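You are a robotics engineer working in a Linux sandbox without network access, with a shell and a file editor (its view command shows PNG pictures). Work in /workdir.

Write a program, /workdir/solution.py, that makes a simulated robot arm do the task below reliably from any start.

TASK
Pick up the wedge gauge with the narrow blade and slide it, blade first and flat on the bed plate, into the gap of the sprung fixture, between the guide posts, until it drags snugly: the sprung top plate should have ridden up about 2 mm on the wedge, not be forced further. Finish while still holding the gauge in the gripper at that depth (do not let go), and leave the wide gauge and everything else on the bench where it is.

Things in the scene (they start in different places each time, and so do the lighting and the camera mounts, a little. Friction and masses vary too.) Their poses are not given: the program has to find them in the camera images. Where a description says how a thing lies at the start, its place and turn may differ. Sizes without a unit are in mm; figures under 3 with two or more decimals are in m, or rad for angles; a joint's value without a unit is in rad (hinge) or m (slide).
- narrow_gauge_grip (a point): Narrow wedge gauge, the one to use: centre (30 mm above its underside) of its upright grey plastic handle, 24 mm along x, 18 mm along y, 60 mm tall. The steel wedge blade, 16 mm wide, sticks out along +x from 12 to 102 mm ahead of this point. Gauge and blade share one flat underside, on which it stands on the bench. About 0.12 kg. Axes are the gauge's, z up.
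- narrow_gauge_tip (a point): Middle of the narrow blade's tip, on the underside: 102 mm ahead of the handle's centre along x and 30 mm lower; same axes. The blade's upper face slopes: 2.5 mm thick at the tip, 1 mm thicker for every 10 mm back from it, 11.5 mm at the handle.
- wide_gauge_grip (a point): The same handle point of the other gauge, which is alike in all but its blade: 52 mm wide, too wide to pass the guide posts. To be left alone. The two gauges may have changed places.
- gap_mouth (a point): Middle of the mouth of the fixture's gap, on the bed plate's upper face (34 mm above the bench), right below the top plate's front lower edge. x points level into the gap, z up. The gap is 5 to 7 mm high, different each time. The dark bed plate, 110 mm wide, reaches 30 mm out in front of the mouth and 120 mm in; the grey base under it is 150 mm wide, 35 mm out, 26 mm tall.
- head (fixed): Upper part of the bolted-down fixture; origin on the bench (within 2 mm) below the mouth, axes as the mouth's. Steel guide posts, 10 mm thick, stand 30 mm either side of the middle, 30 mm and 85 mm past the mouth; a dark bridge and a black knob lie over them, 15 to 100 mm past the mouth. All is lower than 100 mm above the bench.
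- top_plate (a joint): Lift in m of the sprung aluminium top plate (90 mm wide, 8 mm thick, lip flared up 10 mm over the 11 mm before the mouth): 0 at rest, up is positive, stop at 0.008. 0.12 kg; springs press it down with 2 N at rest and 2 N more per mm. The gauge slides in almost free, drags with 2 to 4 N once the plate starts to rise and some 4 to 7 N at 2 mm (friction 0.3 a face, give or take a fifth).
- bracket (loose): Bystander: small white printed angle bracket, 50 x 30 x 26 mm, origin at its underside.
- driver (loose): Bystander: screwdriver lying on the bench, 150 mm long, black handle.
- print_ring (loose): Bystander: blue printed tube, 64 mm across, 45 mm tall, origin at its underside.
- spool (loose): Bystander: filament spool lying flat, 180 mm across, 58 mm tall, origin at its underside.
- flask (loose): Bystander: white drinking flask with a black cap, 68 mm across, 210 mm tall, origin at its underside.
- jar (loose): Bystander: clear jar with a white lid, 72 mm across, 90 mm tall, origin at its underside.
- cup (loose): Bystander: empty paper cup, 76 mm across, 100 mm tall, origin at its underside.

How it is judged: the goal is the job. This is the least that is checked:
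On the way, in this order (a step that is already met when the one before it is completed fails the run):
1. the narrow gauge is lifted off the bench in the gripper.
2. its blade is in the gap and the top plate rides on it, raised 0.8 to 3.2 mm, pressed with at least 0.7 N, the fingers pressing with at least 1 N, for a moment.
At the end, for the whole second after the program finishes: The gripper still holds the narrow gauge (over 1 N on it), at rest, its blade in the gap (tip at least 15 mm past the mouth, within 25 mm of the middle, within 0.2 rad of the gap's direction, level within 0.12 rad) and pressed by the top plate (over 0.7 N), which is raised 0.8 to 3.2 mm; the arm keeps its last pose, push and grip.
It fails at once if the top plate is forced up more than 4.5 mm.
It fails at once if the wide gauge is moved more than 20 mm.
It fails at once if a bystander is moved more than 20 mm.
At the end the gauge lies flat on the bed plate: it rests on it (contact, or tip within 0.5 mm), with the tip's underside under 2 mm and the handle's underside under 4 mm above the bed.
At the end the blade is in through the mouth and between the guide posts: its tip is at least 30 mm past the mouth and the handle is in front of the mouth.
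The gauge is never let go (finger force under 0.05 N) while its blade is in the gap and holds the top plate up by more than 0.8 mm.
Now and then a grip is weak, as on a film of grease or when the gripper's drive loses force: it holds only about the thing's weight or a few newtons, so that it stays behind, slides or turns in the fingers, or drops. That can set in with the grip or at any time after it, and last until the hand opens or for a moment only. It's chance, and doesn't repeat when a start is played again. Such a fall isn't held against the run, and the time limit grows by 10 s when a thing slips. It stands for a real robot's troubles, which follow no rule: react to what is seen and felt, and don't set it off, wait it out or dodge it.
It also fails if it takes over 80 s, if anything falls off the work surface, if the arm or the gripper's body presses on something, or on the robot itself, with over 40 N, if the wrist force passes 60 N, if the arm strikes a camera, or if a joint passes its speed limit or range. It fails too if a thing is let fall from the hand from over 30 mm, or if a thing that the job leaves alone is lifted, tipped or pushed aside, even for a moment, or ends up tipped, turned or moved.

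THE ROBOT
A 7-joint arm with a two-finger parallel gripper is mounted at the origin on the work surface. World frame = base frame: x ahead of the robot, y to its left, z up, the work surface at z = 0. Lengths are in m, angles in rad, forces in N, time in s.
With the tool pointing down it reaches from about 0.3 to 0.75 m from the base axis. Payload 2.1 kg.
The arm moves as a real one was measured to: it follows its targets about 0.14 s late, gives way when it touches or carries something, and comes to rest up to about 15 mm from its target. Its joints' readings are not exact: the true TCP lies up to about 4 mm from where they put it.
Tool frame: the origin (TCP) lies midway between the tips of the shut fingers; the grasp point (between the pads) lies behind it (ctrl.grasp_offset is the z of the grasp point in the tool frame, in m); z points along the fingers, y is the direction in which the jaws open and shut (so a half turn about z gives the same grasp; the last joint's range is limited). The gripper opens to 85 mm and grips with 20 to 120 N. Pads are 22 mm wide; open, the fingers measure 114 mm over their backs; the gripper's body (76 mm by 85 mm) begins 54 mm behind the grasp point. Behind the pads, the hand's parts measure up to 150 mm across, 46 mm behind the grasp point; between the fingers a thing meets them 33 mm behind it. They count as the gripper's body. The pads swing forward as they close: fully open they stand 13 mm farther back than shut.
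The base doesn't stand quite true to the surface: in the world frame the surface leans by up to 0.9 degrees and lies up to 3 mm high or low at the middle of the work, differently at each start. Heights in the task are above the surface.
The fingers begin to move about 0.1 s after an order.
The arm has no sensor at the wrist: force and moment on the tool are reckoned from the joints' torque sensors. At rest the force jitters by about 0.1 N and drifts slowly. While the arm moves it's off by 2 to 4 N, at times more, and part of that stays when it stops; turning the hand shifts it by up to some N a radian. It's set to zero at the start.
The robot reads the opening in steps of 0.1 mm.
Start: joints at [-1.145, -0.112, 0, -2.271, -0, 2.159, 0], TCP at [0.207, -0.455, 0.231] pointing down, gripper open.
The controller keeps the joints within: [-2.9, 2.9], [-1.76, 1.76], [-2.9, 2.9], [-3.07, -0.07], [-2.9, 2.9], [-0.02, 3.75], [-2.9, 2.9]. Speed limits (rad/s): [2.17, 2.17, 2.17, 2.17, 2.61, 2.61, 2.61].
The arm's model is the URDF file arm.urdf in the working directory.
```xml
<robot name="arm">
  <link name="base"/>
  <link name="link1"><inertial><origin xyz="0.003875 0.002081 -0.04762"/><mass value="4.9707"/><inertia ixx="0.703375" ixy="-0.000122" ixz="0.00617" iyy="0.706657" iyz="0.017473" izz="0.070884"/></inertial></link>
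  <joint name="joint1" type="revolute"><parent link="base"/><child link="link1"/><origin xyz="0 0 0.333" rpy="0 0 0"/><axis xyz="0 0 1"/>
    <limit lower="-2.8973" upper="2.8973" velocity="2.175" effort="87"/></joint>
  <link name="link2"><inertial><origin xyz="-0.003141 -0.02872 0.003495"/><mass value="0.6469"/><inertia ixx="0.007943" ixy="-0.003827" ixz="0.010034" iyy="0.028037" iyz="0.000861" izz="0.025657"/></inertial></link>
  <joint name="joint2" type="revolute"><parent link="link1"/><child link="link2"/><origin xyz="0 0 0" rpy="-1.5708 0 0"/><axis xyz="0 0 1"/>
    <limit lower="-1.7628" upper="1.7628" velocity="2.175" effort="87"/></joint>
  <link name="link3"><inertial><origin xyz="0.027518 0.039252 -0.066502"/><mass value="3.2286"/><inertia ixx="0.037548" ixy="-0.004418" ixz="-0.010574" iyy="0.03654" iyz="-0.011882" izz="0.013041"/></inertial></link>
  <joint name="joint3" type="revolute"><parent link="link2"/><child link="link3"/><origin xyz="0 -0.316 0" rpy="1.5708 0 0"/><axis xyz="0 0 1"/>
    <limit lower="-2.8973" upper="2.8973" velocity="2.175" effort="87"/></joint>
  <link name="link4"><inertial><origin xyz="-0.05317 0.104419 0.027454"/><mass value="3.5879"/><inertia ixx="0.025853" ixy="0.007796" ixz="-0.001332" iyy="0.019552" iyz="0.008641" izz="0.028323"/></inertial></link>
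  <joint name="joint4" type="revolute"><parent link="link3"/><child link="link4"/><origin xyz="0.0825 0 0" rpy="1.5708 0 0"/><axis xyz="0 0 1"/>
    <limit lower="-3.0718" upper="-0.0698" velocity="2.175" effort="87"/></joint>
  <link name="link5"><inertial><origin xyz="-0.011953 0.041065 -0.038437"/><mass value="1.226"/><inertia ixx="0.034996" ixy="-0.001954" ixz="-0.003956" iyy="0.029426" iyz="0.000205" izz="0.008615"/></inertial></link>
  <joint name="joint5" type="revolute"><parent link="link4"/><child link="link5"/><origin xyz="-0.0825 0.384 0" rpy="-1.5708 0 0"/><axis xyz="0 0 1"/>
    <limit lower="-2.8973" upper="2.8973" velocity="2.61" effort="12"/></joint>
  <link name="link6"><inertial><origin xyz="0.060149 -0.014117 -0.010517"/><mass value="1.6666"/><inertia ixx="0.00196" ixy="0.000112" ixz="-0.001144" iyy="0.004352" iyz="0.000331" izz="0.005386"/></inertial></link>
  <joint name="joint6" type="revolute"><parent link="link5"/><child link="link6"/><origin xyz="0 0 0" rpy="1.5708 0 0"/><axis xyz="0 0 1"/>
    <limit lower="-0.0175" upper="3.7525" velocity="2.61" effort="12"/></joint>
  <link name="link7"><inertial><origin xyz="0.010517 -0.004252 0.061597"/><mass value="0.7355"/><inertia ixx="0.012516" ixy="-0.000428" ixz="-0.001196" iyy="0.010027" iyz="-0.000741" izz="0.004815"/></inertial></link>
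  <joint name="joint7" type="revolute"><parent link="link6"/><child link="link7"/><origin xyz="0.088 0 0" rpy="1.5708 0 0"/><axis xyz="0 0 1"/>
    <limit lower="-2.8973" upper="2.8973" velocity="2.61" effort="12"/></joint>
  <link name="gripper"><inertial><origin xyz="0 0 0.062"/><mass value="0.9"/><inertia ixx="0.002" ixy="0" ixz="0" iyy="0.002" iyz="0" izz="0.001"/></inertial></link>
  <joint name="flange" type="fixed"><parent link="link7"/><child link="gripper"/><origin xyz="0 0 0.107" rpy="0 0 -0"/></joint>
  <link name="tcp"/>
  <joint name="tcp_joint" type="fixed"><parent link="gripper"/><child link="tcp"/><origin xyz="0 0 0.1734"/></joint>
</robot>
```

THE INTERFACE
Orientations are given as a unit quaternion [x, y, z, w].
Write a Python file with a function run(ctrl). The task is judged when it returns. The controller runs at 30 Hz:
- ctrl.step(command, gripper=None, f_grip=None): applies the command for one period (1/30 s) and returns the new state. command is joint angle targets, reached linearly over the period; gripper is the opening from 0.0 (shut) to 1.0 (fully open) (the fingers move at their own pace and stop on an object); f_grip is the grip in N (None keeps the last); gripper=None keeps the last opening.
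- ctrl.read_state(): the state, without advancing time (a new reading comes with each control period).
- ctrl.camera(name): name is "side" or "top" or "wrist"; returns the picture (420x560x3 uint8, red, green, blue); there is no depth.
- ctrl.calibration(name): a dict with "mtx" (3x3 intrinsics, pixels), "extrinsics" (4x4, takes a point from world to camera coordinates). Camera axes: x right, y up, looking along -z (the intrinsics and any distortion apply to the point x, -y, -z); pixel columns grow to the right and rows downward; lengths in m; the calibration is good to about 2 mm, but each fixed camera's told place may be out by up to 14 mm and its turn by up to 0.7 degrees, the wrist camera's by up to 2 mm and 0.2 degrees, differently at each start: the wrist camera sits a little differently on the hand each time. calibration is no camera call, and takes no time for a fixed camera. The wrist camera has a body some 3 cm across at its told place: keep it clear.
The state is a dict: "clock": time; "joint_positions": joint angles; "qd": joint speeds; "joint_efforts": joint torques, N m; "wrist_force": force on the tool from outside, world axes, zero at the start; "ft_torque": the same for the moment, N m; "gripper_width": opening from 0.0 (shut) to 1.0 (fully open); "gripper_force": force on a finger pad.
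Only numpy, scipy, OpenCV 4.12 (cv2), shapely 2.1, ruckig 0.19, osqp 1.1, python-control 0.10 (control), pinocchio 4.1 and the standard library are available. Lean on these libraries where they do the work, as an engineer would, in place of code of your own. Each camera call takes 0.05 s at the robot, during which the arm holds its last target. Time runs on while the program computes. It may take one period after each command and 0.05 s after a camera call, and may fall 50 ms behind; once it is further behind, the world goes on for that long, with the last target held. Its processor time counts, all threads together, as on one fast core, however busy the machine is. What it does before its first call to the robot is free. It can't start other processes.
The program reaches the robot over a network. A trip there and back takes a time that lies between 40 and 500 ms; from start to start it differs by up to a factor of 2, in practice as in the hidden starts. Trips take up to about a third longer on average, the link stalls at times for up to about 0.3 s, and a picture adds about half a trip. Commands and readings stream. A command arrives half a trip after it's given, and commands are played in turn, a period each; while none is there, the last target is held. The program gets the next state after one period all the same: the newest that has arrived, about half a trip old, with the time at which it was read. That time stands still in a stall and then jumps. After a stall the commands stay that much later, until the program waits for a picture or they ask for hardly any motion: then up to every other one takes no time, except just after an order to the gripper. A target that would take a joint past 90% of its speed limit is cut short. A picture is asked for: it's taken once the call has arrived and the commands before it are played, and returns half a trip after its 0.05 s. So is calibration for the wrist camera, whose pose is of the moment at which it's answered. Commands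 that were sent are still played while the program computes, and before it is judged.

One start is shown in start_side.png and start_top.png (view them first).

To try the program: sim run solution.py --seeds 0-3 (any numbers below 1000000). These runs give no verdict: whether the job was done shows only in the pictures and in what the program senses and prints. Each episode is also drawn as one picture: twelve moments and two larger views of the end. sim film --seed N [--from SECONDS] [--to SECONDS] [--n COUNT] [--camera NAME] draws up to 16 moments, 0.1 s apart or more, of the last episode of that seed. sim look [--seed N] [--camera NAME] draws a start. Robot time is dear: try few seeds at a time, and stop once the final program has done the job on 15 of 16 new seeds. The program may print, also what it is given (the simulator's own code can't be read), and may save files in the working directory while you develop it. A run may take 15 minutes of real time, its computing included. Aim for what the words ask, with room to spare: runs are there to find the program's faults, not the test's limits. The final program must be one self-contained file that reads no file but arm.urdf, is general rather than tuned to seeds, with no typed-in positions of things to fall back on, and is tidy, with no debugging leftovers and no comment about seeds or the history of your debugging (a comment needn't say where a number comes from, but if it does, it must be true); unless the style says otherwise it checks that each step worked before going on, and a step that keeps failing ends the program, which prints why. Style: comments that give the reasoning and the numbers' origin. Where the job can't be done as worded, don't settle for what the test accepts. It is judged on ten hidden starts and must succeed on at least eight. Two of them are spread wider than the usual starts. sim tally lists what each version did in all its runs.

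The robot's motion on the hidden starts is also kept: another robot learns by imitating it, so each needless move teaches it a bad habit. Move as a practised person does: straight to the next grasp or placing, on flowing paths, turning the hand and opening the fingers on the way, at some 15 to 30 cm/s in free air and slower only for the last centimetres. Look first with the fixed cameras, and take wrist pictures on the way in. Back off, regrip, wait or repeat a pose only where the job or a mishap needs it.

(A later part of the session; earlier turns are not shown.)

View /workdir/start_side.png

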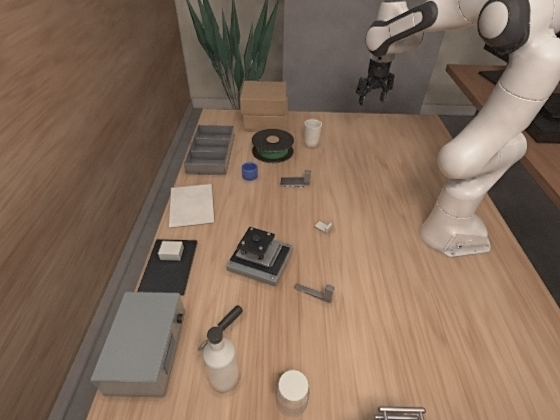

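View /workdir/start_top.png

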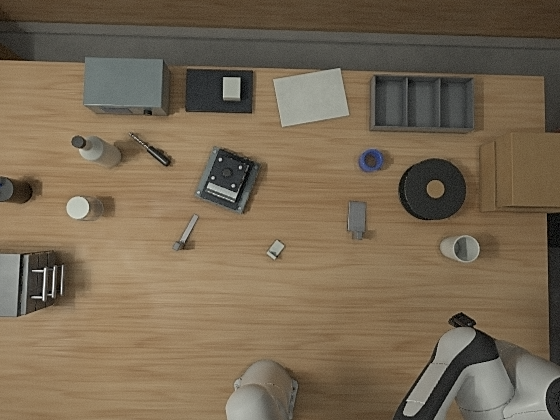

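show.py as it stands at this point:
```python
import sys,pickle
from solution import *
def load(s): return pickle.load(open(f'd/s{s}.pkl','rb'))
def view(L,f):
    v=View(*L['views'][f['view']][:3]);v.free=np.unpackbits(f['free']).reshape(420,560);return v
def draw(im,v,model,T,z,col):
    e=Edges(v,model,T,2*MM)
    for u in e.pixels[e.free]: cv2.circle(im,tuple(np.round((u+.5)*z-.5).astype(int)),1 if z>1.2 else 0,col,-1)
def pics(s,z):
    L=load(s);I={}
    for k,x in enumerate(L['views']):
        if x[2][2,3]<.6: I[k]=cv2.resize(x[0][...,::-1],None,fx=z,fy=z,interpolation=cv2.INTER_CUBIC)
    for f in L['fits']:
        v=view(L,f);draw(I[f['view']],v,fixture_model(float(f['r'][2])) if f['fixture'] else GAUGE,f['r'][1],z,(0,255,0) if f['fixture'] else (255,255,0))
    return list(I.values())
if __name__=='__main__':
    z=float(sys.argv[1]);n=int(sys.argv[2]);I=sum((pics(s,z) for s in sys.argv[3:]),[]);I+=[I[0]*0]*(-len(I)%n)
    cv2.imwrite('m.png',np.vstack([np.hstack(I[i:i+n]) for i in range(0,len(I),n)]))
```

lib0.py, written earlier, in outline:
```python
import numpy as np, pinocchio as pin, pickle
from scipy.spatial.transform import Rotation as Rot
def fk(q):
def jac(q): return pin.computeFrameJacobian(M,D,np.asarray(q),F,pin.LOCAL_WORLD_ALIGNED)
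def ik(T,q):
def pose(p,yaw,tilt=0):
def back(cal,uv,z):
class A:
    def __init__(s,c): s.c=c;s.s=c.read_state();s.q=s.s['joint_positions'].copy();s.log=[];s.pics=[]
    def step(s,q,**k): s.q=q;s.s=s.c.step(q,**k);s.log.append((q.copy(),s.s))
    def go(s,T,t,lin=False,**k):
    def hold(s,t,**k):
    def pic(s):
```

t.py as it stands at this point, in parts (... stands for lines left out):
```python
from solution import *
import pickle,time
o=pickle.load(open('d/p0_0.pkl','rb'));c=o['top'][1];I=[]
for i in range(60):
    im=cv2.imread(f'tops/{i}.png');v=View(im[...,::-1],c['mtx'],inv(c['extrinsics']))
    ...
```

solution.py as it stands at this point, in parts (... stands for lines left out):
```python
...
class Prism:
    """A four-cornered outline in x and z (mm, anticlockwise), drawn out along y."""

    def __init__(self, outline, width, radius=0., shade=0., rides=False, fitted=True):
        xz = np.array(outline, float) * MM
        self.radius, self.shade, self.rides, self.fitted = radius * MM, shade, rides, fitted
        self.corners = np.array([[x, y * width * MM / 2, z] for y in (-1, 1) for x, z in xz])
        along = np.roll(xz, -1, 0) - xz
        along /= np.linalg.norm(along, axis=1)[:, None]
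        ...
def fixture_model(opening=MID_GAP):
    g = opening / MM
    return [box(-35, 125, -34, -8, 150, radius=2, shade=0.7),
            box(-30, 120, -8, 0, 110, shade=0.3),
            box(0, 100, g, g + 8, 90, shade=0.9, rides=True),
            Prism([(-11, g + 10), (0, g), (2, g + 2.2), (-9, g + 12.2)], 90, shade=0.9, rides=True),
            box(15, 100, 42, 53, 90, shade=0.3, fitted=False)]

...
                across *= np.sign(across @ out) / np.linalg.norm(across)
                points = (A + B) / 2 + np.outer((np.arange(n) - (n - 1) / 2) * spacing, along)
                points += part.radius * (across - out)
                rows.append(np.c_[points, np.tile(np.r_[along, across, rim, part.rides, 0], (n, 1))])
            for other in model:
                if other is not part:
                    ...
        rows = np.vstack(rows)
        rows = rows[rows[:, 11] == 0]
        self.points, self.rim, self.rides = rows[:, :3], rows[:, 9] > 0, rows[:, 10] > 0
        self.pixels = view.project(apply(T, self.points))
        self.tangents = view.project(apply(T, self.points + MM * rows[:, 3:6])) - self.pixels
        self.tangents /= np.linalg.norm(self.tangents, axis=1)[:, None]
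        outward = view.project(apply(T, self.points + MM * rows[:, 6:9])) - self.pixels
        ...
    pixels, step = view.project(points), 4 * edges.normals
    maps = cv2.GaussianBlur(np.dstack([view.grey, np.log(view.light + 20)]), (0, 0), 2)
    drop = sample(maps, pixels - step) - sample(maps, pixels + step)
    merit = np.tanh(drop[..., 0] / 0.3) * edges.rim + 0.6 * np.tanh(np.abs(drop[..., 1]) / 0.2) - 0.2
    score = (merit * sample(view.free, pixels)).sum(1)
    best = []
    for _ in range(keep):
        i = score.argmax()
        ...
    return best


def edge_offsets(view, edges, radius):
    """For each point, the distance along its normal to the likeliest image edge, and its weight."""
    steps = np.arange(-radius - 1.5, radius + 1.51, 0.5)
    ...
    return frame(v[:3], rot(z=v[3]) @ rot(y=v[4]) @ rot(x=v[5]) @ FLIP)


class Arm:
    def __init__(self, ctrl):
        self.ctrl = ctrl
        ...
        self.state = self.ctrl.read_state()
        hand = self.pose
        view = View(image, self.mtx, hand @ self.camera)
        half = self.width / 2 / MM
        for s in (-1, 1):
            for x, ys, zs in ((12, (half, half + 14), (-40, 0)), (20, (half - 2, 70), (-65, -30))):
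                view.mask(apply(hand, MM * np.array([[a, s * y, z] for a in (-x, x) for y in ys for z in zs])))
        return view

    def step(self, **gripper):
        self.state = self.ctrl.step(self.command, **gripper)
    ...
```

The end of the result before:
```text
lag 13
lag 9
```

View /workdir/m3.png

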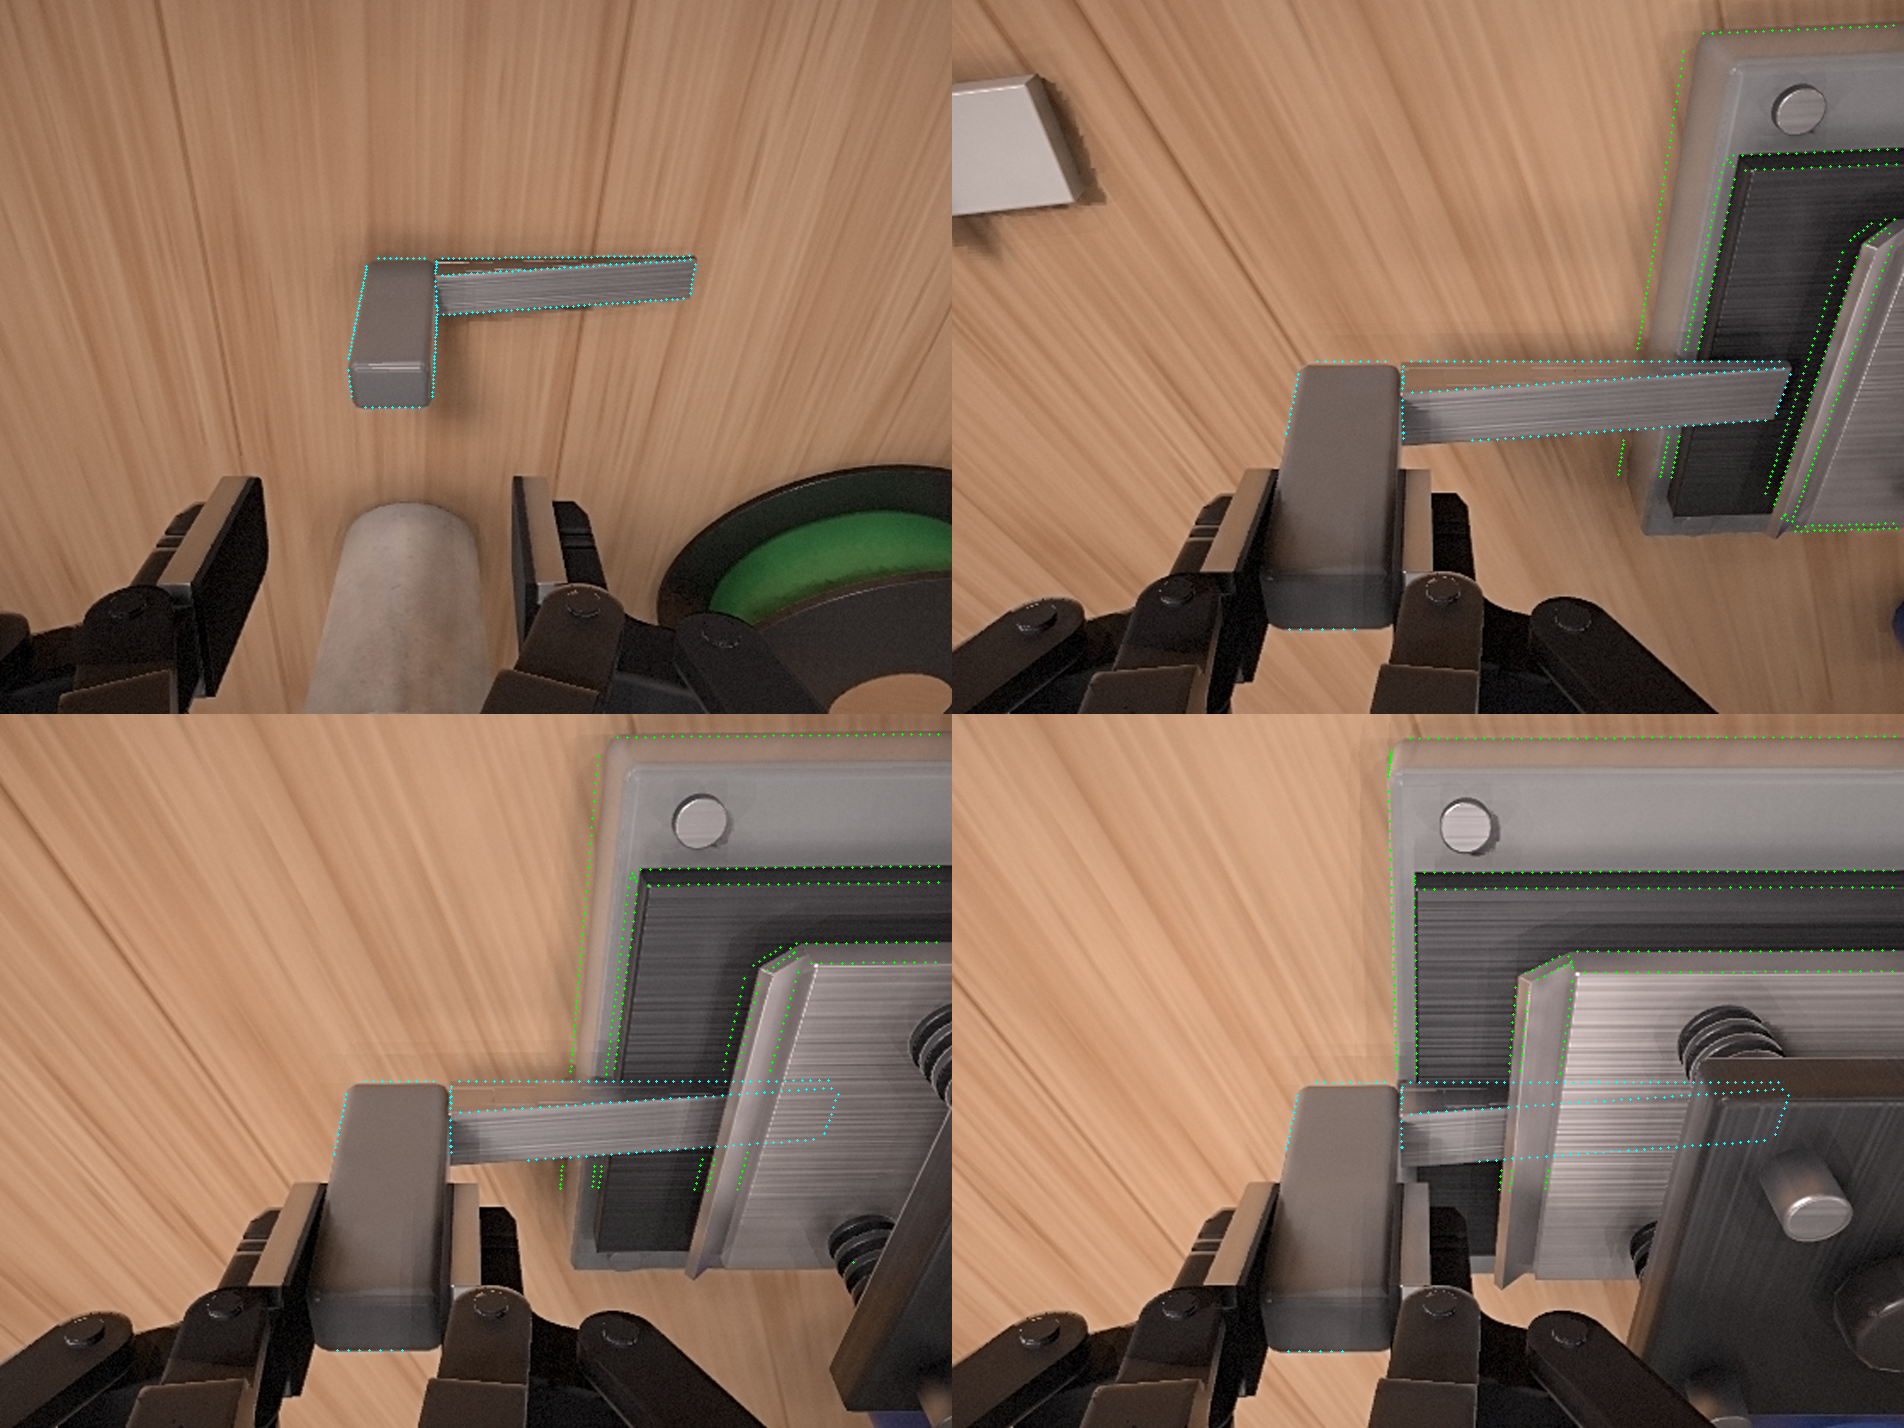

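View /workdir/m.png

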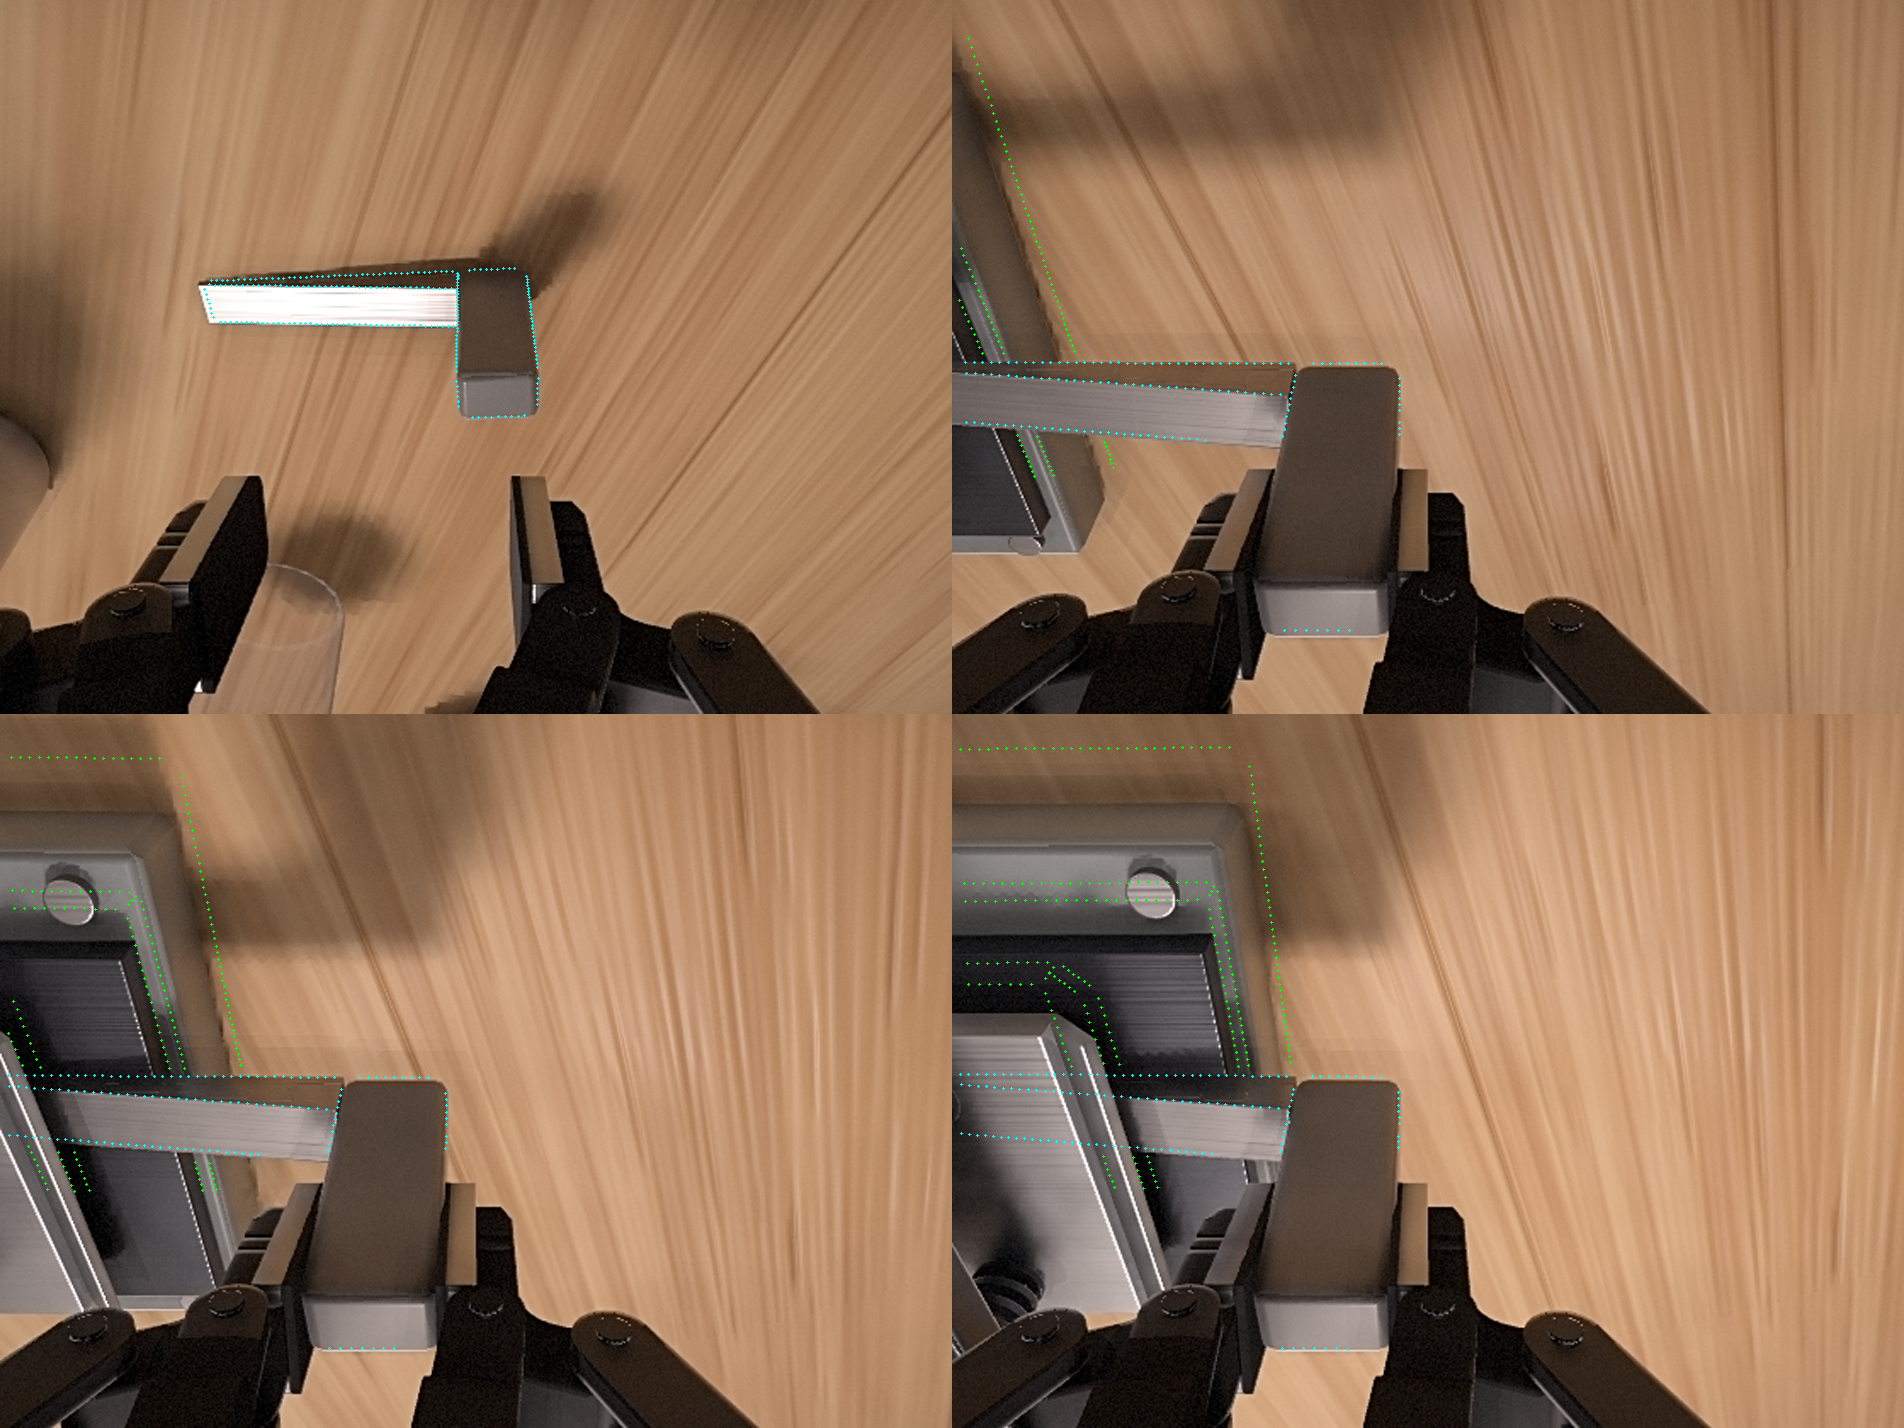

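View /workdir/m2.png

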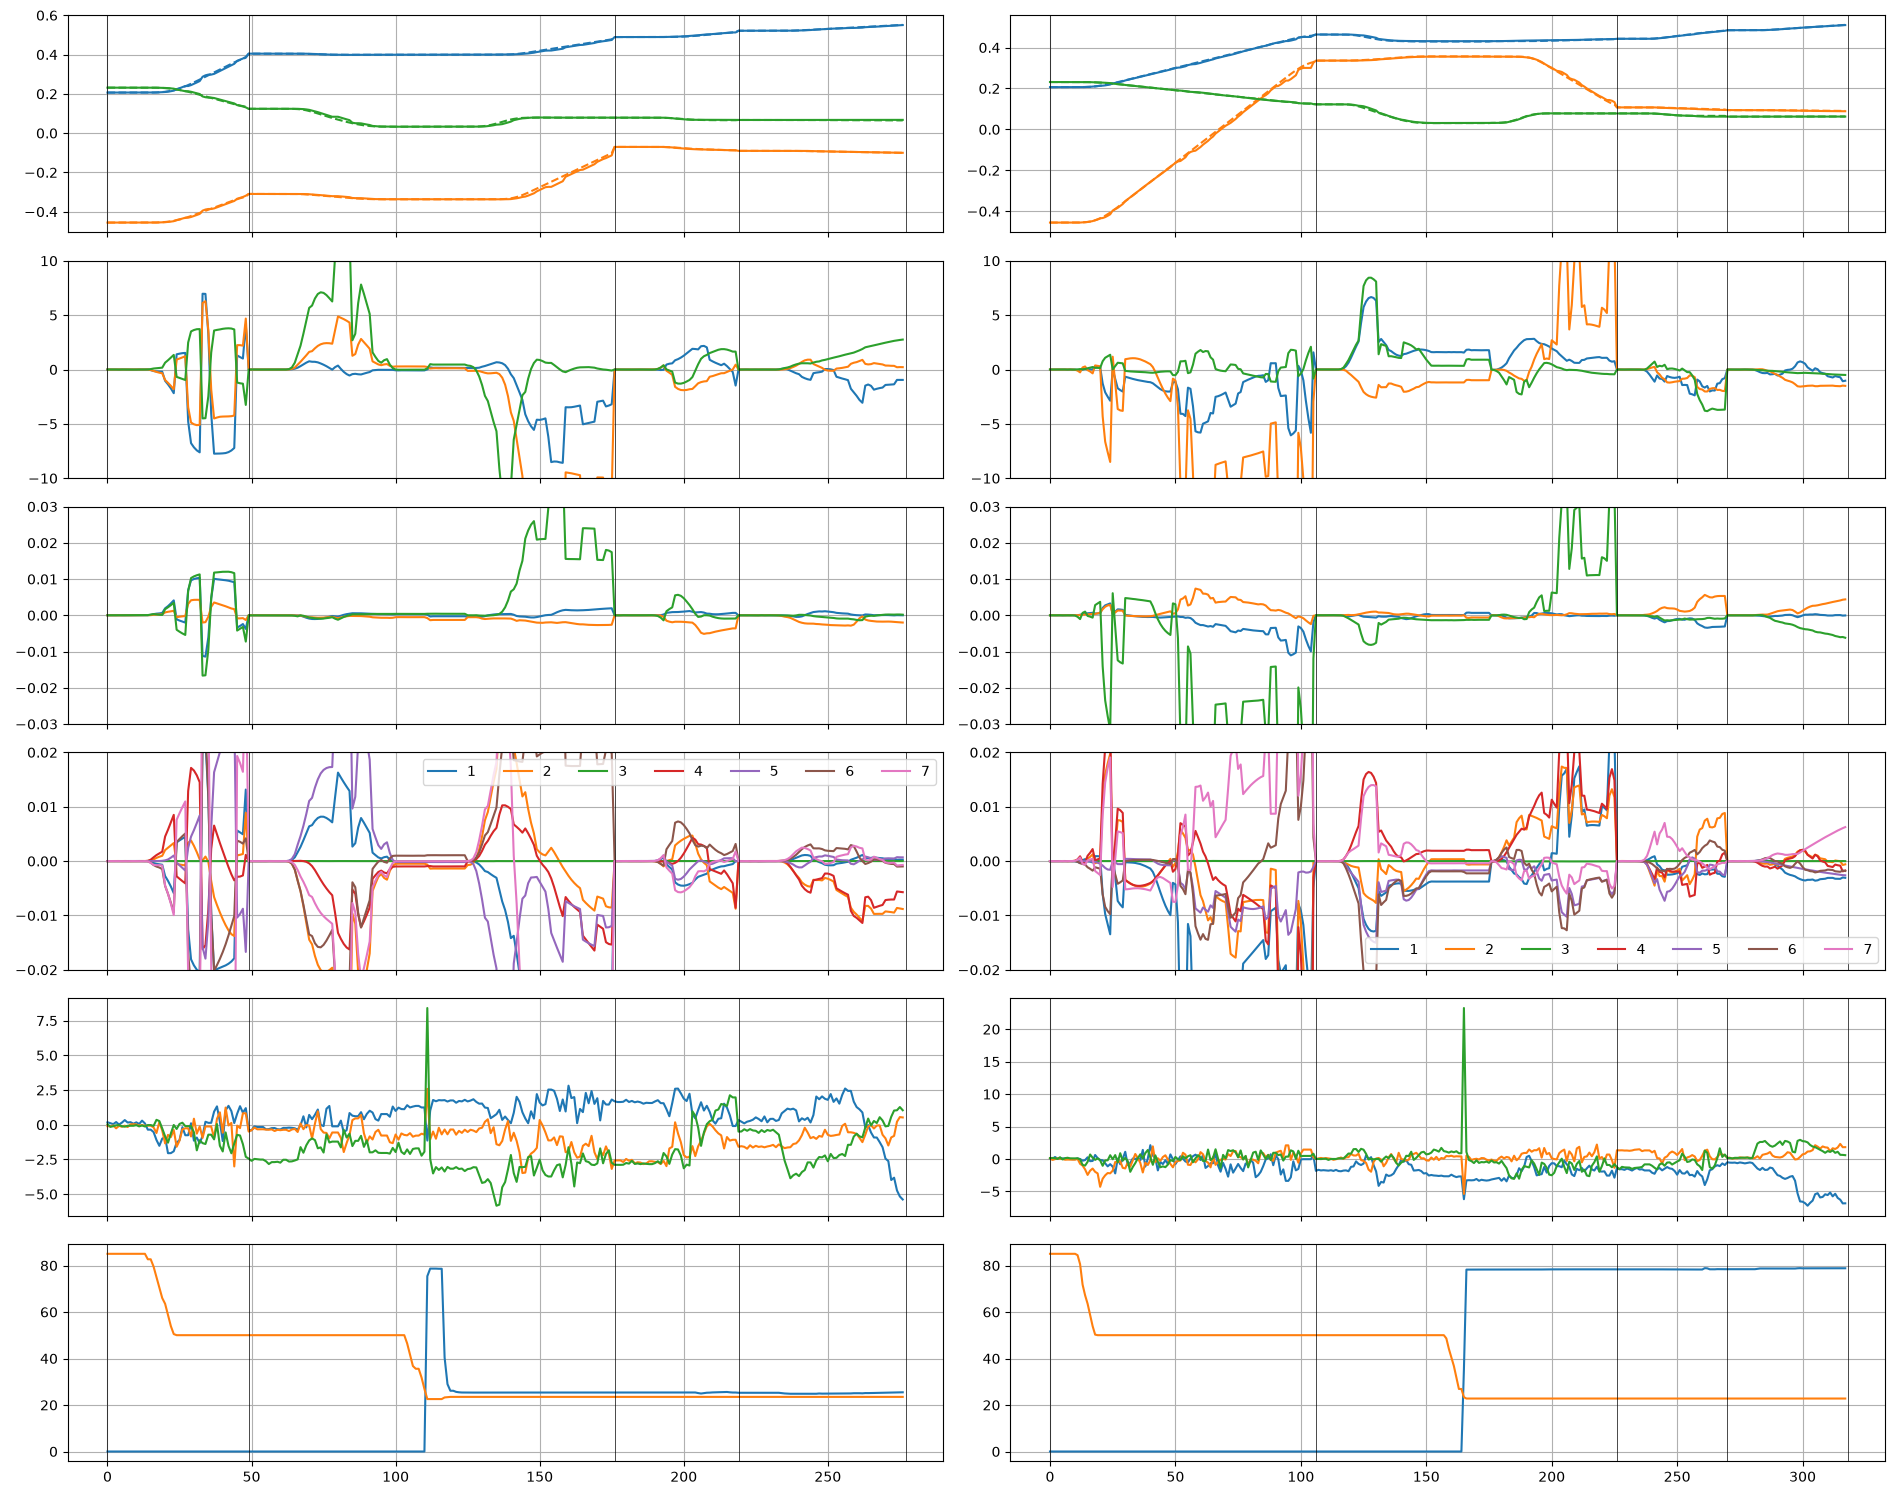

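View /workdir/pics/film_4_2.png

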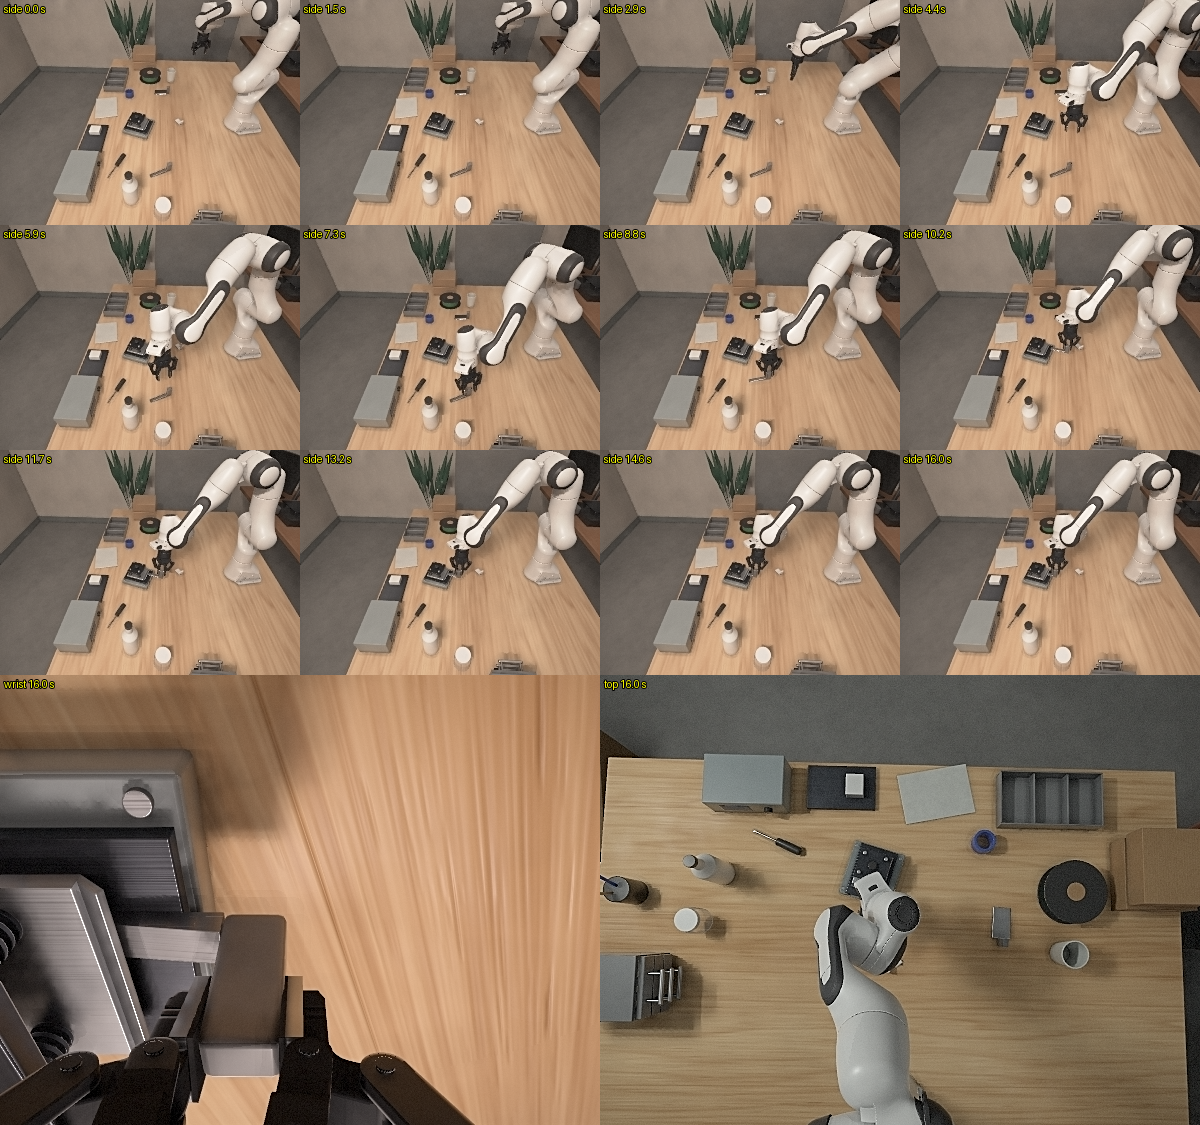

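```bash
cd /workdir; python3 - <<'E'
s=open('solution.py').read()
s=s.replace("shade=0., rides=False, fitted=True):","shade=0., sense=0, rides=False, fitted=True):").replace("        self.corners = np.array([[x, y * width","        self.sense = sense\n        self.corners = np.array([[x, y * width")
s=s.replace("110, shade=0.3)","110, shade=0.3, sense=-1)").replace("shade=0.9, rides","shade=0.9, sense=1, rides")
s=s.replace("np.r_[along, across, rim, part.rides, 0], (n, 1))])","np.r_[along, across, rim, part.rides, 0, part.sense * rim, (n + 2) ** -0.5], (n, 1))])")
s=s.replace("        self.pixels = view.project(apply(T, self.points))\n","        self.sense, self.worth = rows[:, 12], rows[:, 13] * np.where(self.rim, 3, 1.5)\n        self.pixels = view.project(apply(T, self.points))\n")
s=s.replace('''    merit = np.tanh(drop[..., 0] / 0.3) * edges.rim + 0.6 * np.tanh(np.abs(drop[..., 1]) / 0.2) - 0.2
    score = (merit * sample(view.free, pixels)).sum(1)
''','''    contrast = np.where(edges.sense, edges.sense * drop[..., 1], 0.5 * np.abs(drop[..., 1]))
    merit = np.tanh(drop[..., 0] / 0.3) * edges.rim + np.tanh(contrast / 0.3) - 0.2
    score = (merit * sample(view.free, pixels)) @ edges.worth
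''')
a=s.index("def edge_offsets");b=s.index("def grid(")
s=s[:a]+'''def edge_peaks(view, edges, radius):
    """Look along each point's normal: the steps, how edge-like each is, and its sub-pixel place."""
    steps = np.arange(-radius - 1.5, radius + 1.51, 0.5)
    line = edges.pixels[:, None] + steps[:, None] * edges.normals[:, None]
    profile = sum(sample(view.rgb, line + t * edges.tangents[:, None]) for t in (-4, -2, 0, 2, 4)) / 5
    drop = profile[:, :-4] - profile[:, 4:]
    slope = np.linalg.norm(drop, axis=2) * (edges.sense[:, None] * drop.sum(2) >= 0)
    left, mid, right = slope[:, :-2], slope[:, 1:-1], slope[:, 2:]
    contrast = mid / (profile[:, 3:-3].mean(2) + 40)
    strength = ((mid > left) & (mid >= right)) * contrast ** 1.5 / (contrast ** 1.5 + 0.25 ** 1.5)
    fine = 0.25 * (right - left) / np.maximum(2 * mid - left - right, 1e-6)
    return steps[3:-3] + np.clip(fine, -0.25, 0.25), strength * (edges.free * edges.worth)[:, None]


def sensitivity(view, edges, T):
    motions = [np.tile(e, (len(edges.points), 1)) for e in np.eye(3)]
    motions += [np.cross(e, edges.points) for e in np.eye(3)] + [np.outer(edges.rides, UP)]
    moved = view.project(apply(T, edges.points + 1e-5 * np.array(motions))) - edges.pixels
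    return (moved * edges.normals).sum(2).T / 1e-5


SCATTER = np.random.default_rng(0).standard_normal((12000, 7)).astype(np.float32)
SCATTER_LIMIT = np.array([2.5 * MM, 2.5 * MM, 3 * MM, 0.04, 0.02, 0.025, MM])


def refine(view, build, T, prior, spread, opening):
    """Fit pose and plate opening to the image edges: (support, pose, opening, share)."""
    spread, expected = np.array(spread), opening

    def drift():
        off = inv(prior) @ T
        return np.r_[off[:3, 3], pin.log3(off[:3, :3]), opening - expected]

    edges = Edges(view, build(opening), T)
    _, strength = edge_peaks(view, edges, 24)
    merit = np.max([np.roll(strength, k, 1) * (1 - (k / 5) ** 2) for k in range(-4, 5)], axis=0)
    trials = SCATTER * np.minimum(spread, SCATTER_LIMIT).astype(np.float32)
    J = sensitivity(view, edges, T)[edges.free].astype(np.float32)
    index = np.clip(trials @ (2 * J.T) + 48.5, 0, 96).astype(np.int32)
    score = merit[edges.free][np.arange(len(J)), index].sum(1)
    x = trials[(score - 0.25 * np.square((drift() + trials) / spread).sum(1)).argmax()].astype(float)
    for radius in (4, 3, 2, 2):
        T, opening = T @ frame(x[:3], rot(*x[3:6])), opening + x[6]
        edges = Edges(view, build(opening), T)
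        places, strength = edge_peaks(view, edges, radius)
        best = np.arange(len(places)), (strength * np.exp(-(places / radius) ** 2)).argmax(1)
        offsets, strength, J = places[best], strength[best], sensitivity(view, edges, T)
        pull, x = np.diag(spread ** -2.), np.zeros(7)
        for _ in range(4):
            agree = strength / (1 + ((offsets - J @ x) / (0.5 * radius)) ** 2) ** 2
            weight = agree / (0.25 * radius) ** 2
            H = J.T @ (J * weight[:, None]) + pull
            x = np.linalg.solve(H, J.T @ (weight * offsets) - pull @ drift())
    T, opening = T @ frame(x[:3], rot(*x[3:6])), opening + x[6]
    support = agree.sum() - 0.25 * np.square(drift() / spread).sum()
    return support, T, opening, agree.sum() / max(edges.worth @ edges.free, 1), np.sqrt(np.diag(inv(H)))


'''+s[b:]
a=s.index("        half = self.width / 2");b=s.index("        return view\n")
s=s[:a]+"        mask_fingers(view, hand, self.width)\n"+s[b:]
s=s.replace("class Arm:",'''def mask_fingers(view, hand, width):
    half = width / 2 / MM
    for s in (-1, 1):
        for x, ys, zs in ((11, (half, half + 11), (-50, 0)), (14, (half - 2, 70), (-75, -49))):
            corners = [[a, s * y, z] for a in (-x, x) for y in ys for z in zs]
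            view.mask(apply(hand, MM * np.array(corners)), 3)


class Arm:''')
open('solution.py','w').write(s)
E
cat > re.py_ <<'E'
E
rm re.py_; cat > refit.py <<'E'
from show import *
import time
np.set_printoptions(precision=2,suppress=True,linewidth=200)
o=pickle.load(open('d/p0_0.pkl','rb'))
from lib0 import fk as fk0
CAM=inv(fk0(o['s']['joint_positions']))@inv(o['wrist'][1]['extrinsics'])
I=[];z=1.15
for s in sys.argv[1:]:
    L=load(s);F=None
    for k in range(2,len(L['views'])):
        v=View(*L['views'][k][:3]);hand=v.pose@inv(CAM);mask_fingers(v,hand,.05 if k==2 else .023)
        fs=[f for f in L['fits'] if f['view']==k];g=[f for f in fs if not f['fixture']][0]
        im=cv2.resize(L['views'][k][0][...,::-1],None,fx=z,fy=z,interpolation=cv2.INTER_CUBIC);t=time.process_time()
        if k==2:
            r=locate(v,lambda _:GAUGE,g['guess'],g['moves'],g['spread']);print(s,'G',r[1][:3,3]*1e3,pin.log3(r[1][:3,:3])*1e3,r[3],r[4]*1e3,time.process_time()-t);draw(im,v,GAUGE,r[1],z,(255,255,0))
        else:
            f=[f for f in fs if f['fixture']][0];free=v.free.copy()
            for p in GAUGE:v.mask(apply(g['guess'],p.corners))
            if F is None: print('guess',f['guess'][:3,3]*1e3,heading(f['guess']))
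            r=locate(v,fixture_model,f['guess'] if F is None else F,grid(.018,.018,.008,yaw=.06) if F is None else None,[.02,.02,.006,.01,.01,.1,.001] if F is None else [.003,.003,.003,.01,.01,.02,.001],.006 if k<5 else .0075);F=r[1]
            print(s,'F',r[1][:3,3]*1e3,pin.log3(r[1][:3,:3])*1e3,round(r[2]*1e3,2),round(r[3],2),r[4]*1e3,time.process_time()-t);draw(im,v,fixture_model(r[2]),F,z,(0,255,0))
            v.free=free
            for p in fixture_model(r[2])[2:]:v.mask(apply(F,p.corners))
            r=locate(v,lambda _:GAUGE,g['guess'],None,[.002,.002,.002,.02,.004,.004,1]);d=inv(hand)@r[1];rel=inv(F)@r[1]
            print('   held',d[:3,3]*1e3,round(r[3],2),'tip',apply(rel,[TIP,0,0])*1e3,pin.log3(rel[:3,:3])*1e3);draw(im,v,GAUGE,r[1],z,(255,255,0))
        I.append(im)
I+=[I[0]*0]*(-len(I)%3)
cv2.imwrite('m.png',np.vstack([np.hstack(I[i:i+3]) for i in range(0,len(I),3)]))
E
sed -i 's/z=1.15/z=1.21/' refit.py; python3 refit.py 0 2
```

View /workdir/m.png

```text
0 G [ 398.99 -332.73    0.01] [ 5.92  1.69 58.31] 0.47653352541780514 [   0.11    0.5     0.76    5.74    4.68    4.1  1000.  ] 0.289290893
guess [ 606.26 -114.06   34.05] -0.3800000000000001
0 F [ 599.74 -113.1    36.14] [  10.36    3.05 -336.06] 5.63 0.47 [0.14 0.19 0.34 2.41 2.99 1.58 0.17] 0.9692591559999999
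   held [-12.36  -0.05  29.65] 0.47 tip [-16.47   3.32  10.47] [ -7.4   -6.02 -38.83]
0 F [ 599.79 -112.98   36.44] [   9.33    0.92 -334.71] 5.99 0.43 [0.07 0.13 0.25 1.94 2.66 1.22 0.18] 0.21214627200000002
   held [-10.54   0.13  29.96] 0.52 tip [20.21 -3.39 -1.3 ] [-7.43 -0.5  -3.23]
0 F [ 600.32 -112.83   37.02] [  10.55   -1.93 -331.69] 7.54 0.5 [0.07 0.13 0.28 1.95 3.48 1.57 0.18] 0.21410749299999976
   held [-9.92  0.35 30.23] 0.54 tip [56.13 -3.32 -1.8 ] [-3.36  4.71 -1.6 ]
2 G [431.09 353.63  -2.42] [  3.6   -8.89 398.99] 0.5579975028747955 [   0.18    0.53    0.75    5.59    3.79    4.02 1000.  ] 0.3442874800000002
guess [561.83  72.48  33.12] -0.2800000000000001
2 F [564.55  77.41  39.1 ] [ -18.45    5.53 -304.7 ] 6.0 0.59 [1.14 2.01 1.76 6.34 6.47 3.99 1.  ] 0.8999578709999998
   held [-11.86   0.69  29.48] 0.48 tip [-22.54  -8.81   6.82] [ 3.52  1.75 16.75]
2 F [567.42  79.2   37.48] [ -15.68    3.89 -297.24] 3.95 0.6 [0.32 0.56 0.7  5.26 4.57 2.87 0.24] 0.26818797299999986
   held [-11.92   0.79  28.33] 0.48 tip [ 19.31 -11.07  -6.27] [34.31  3.18 14.9 ]
2 F [569.29  80.34  36.22] [  -0.23   -6.15 -291.19] 6.12 0.52 [0.3  0.45 0.86 5.01 4.13 3.07 0.3 ] 0.17233015500000004
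   held [-11.52   0.8   29.68] 0.53 tip [ 45.75 -10.7   -5.58] [ 9.01  6.31 -4.56]
```

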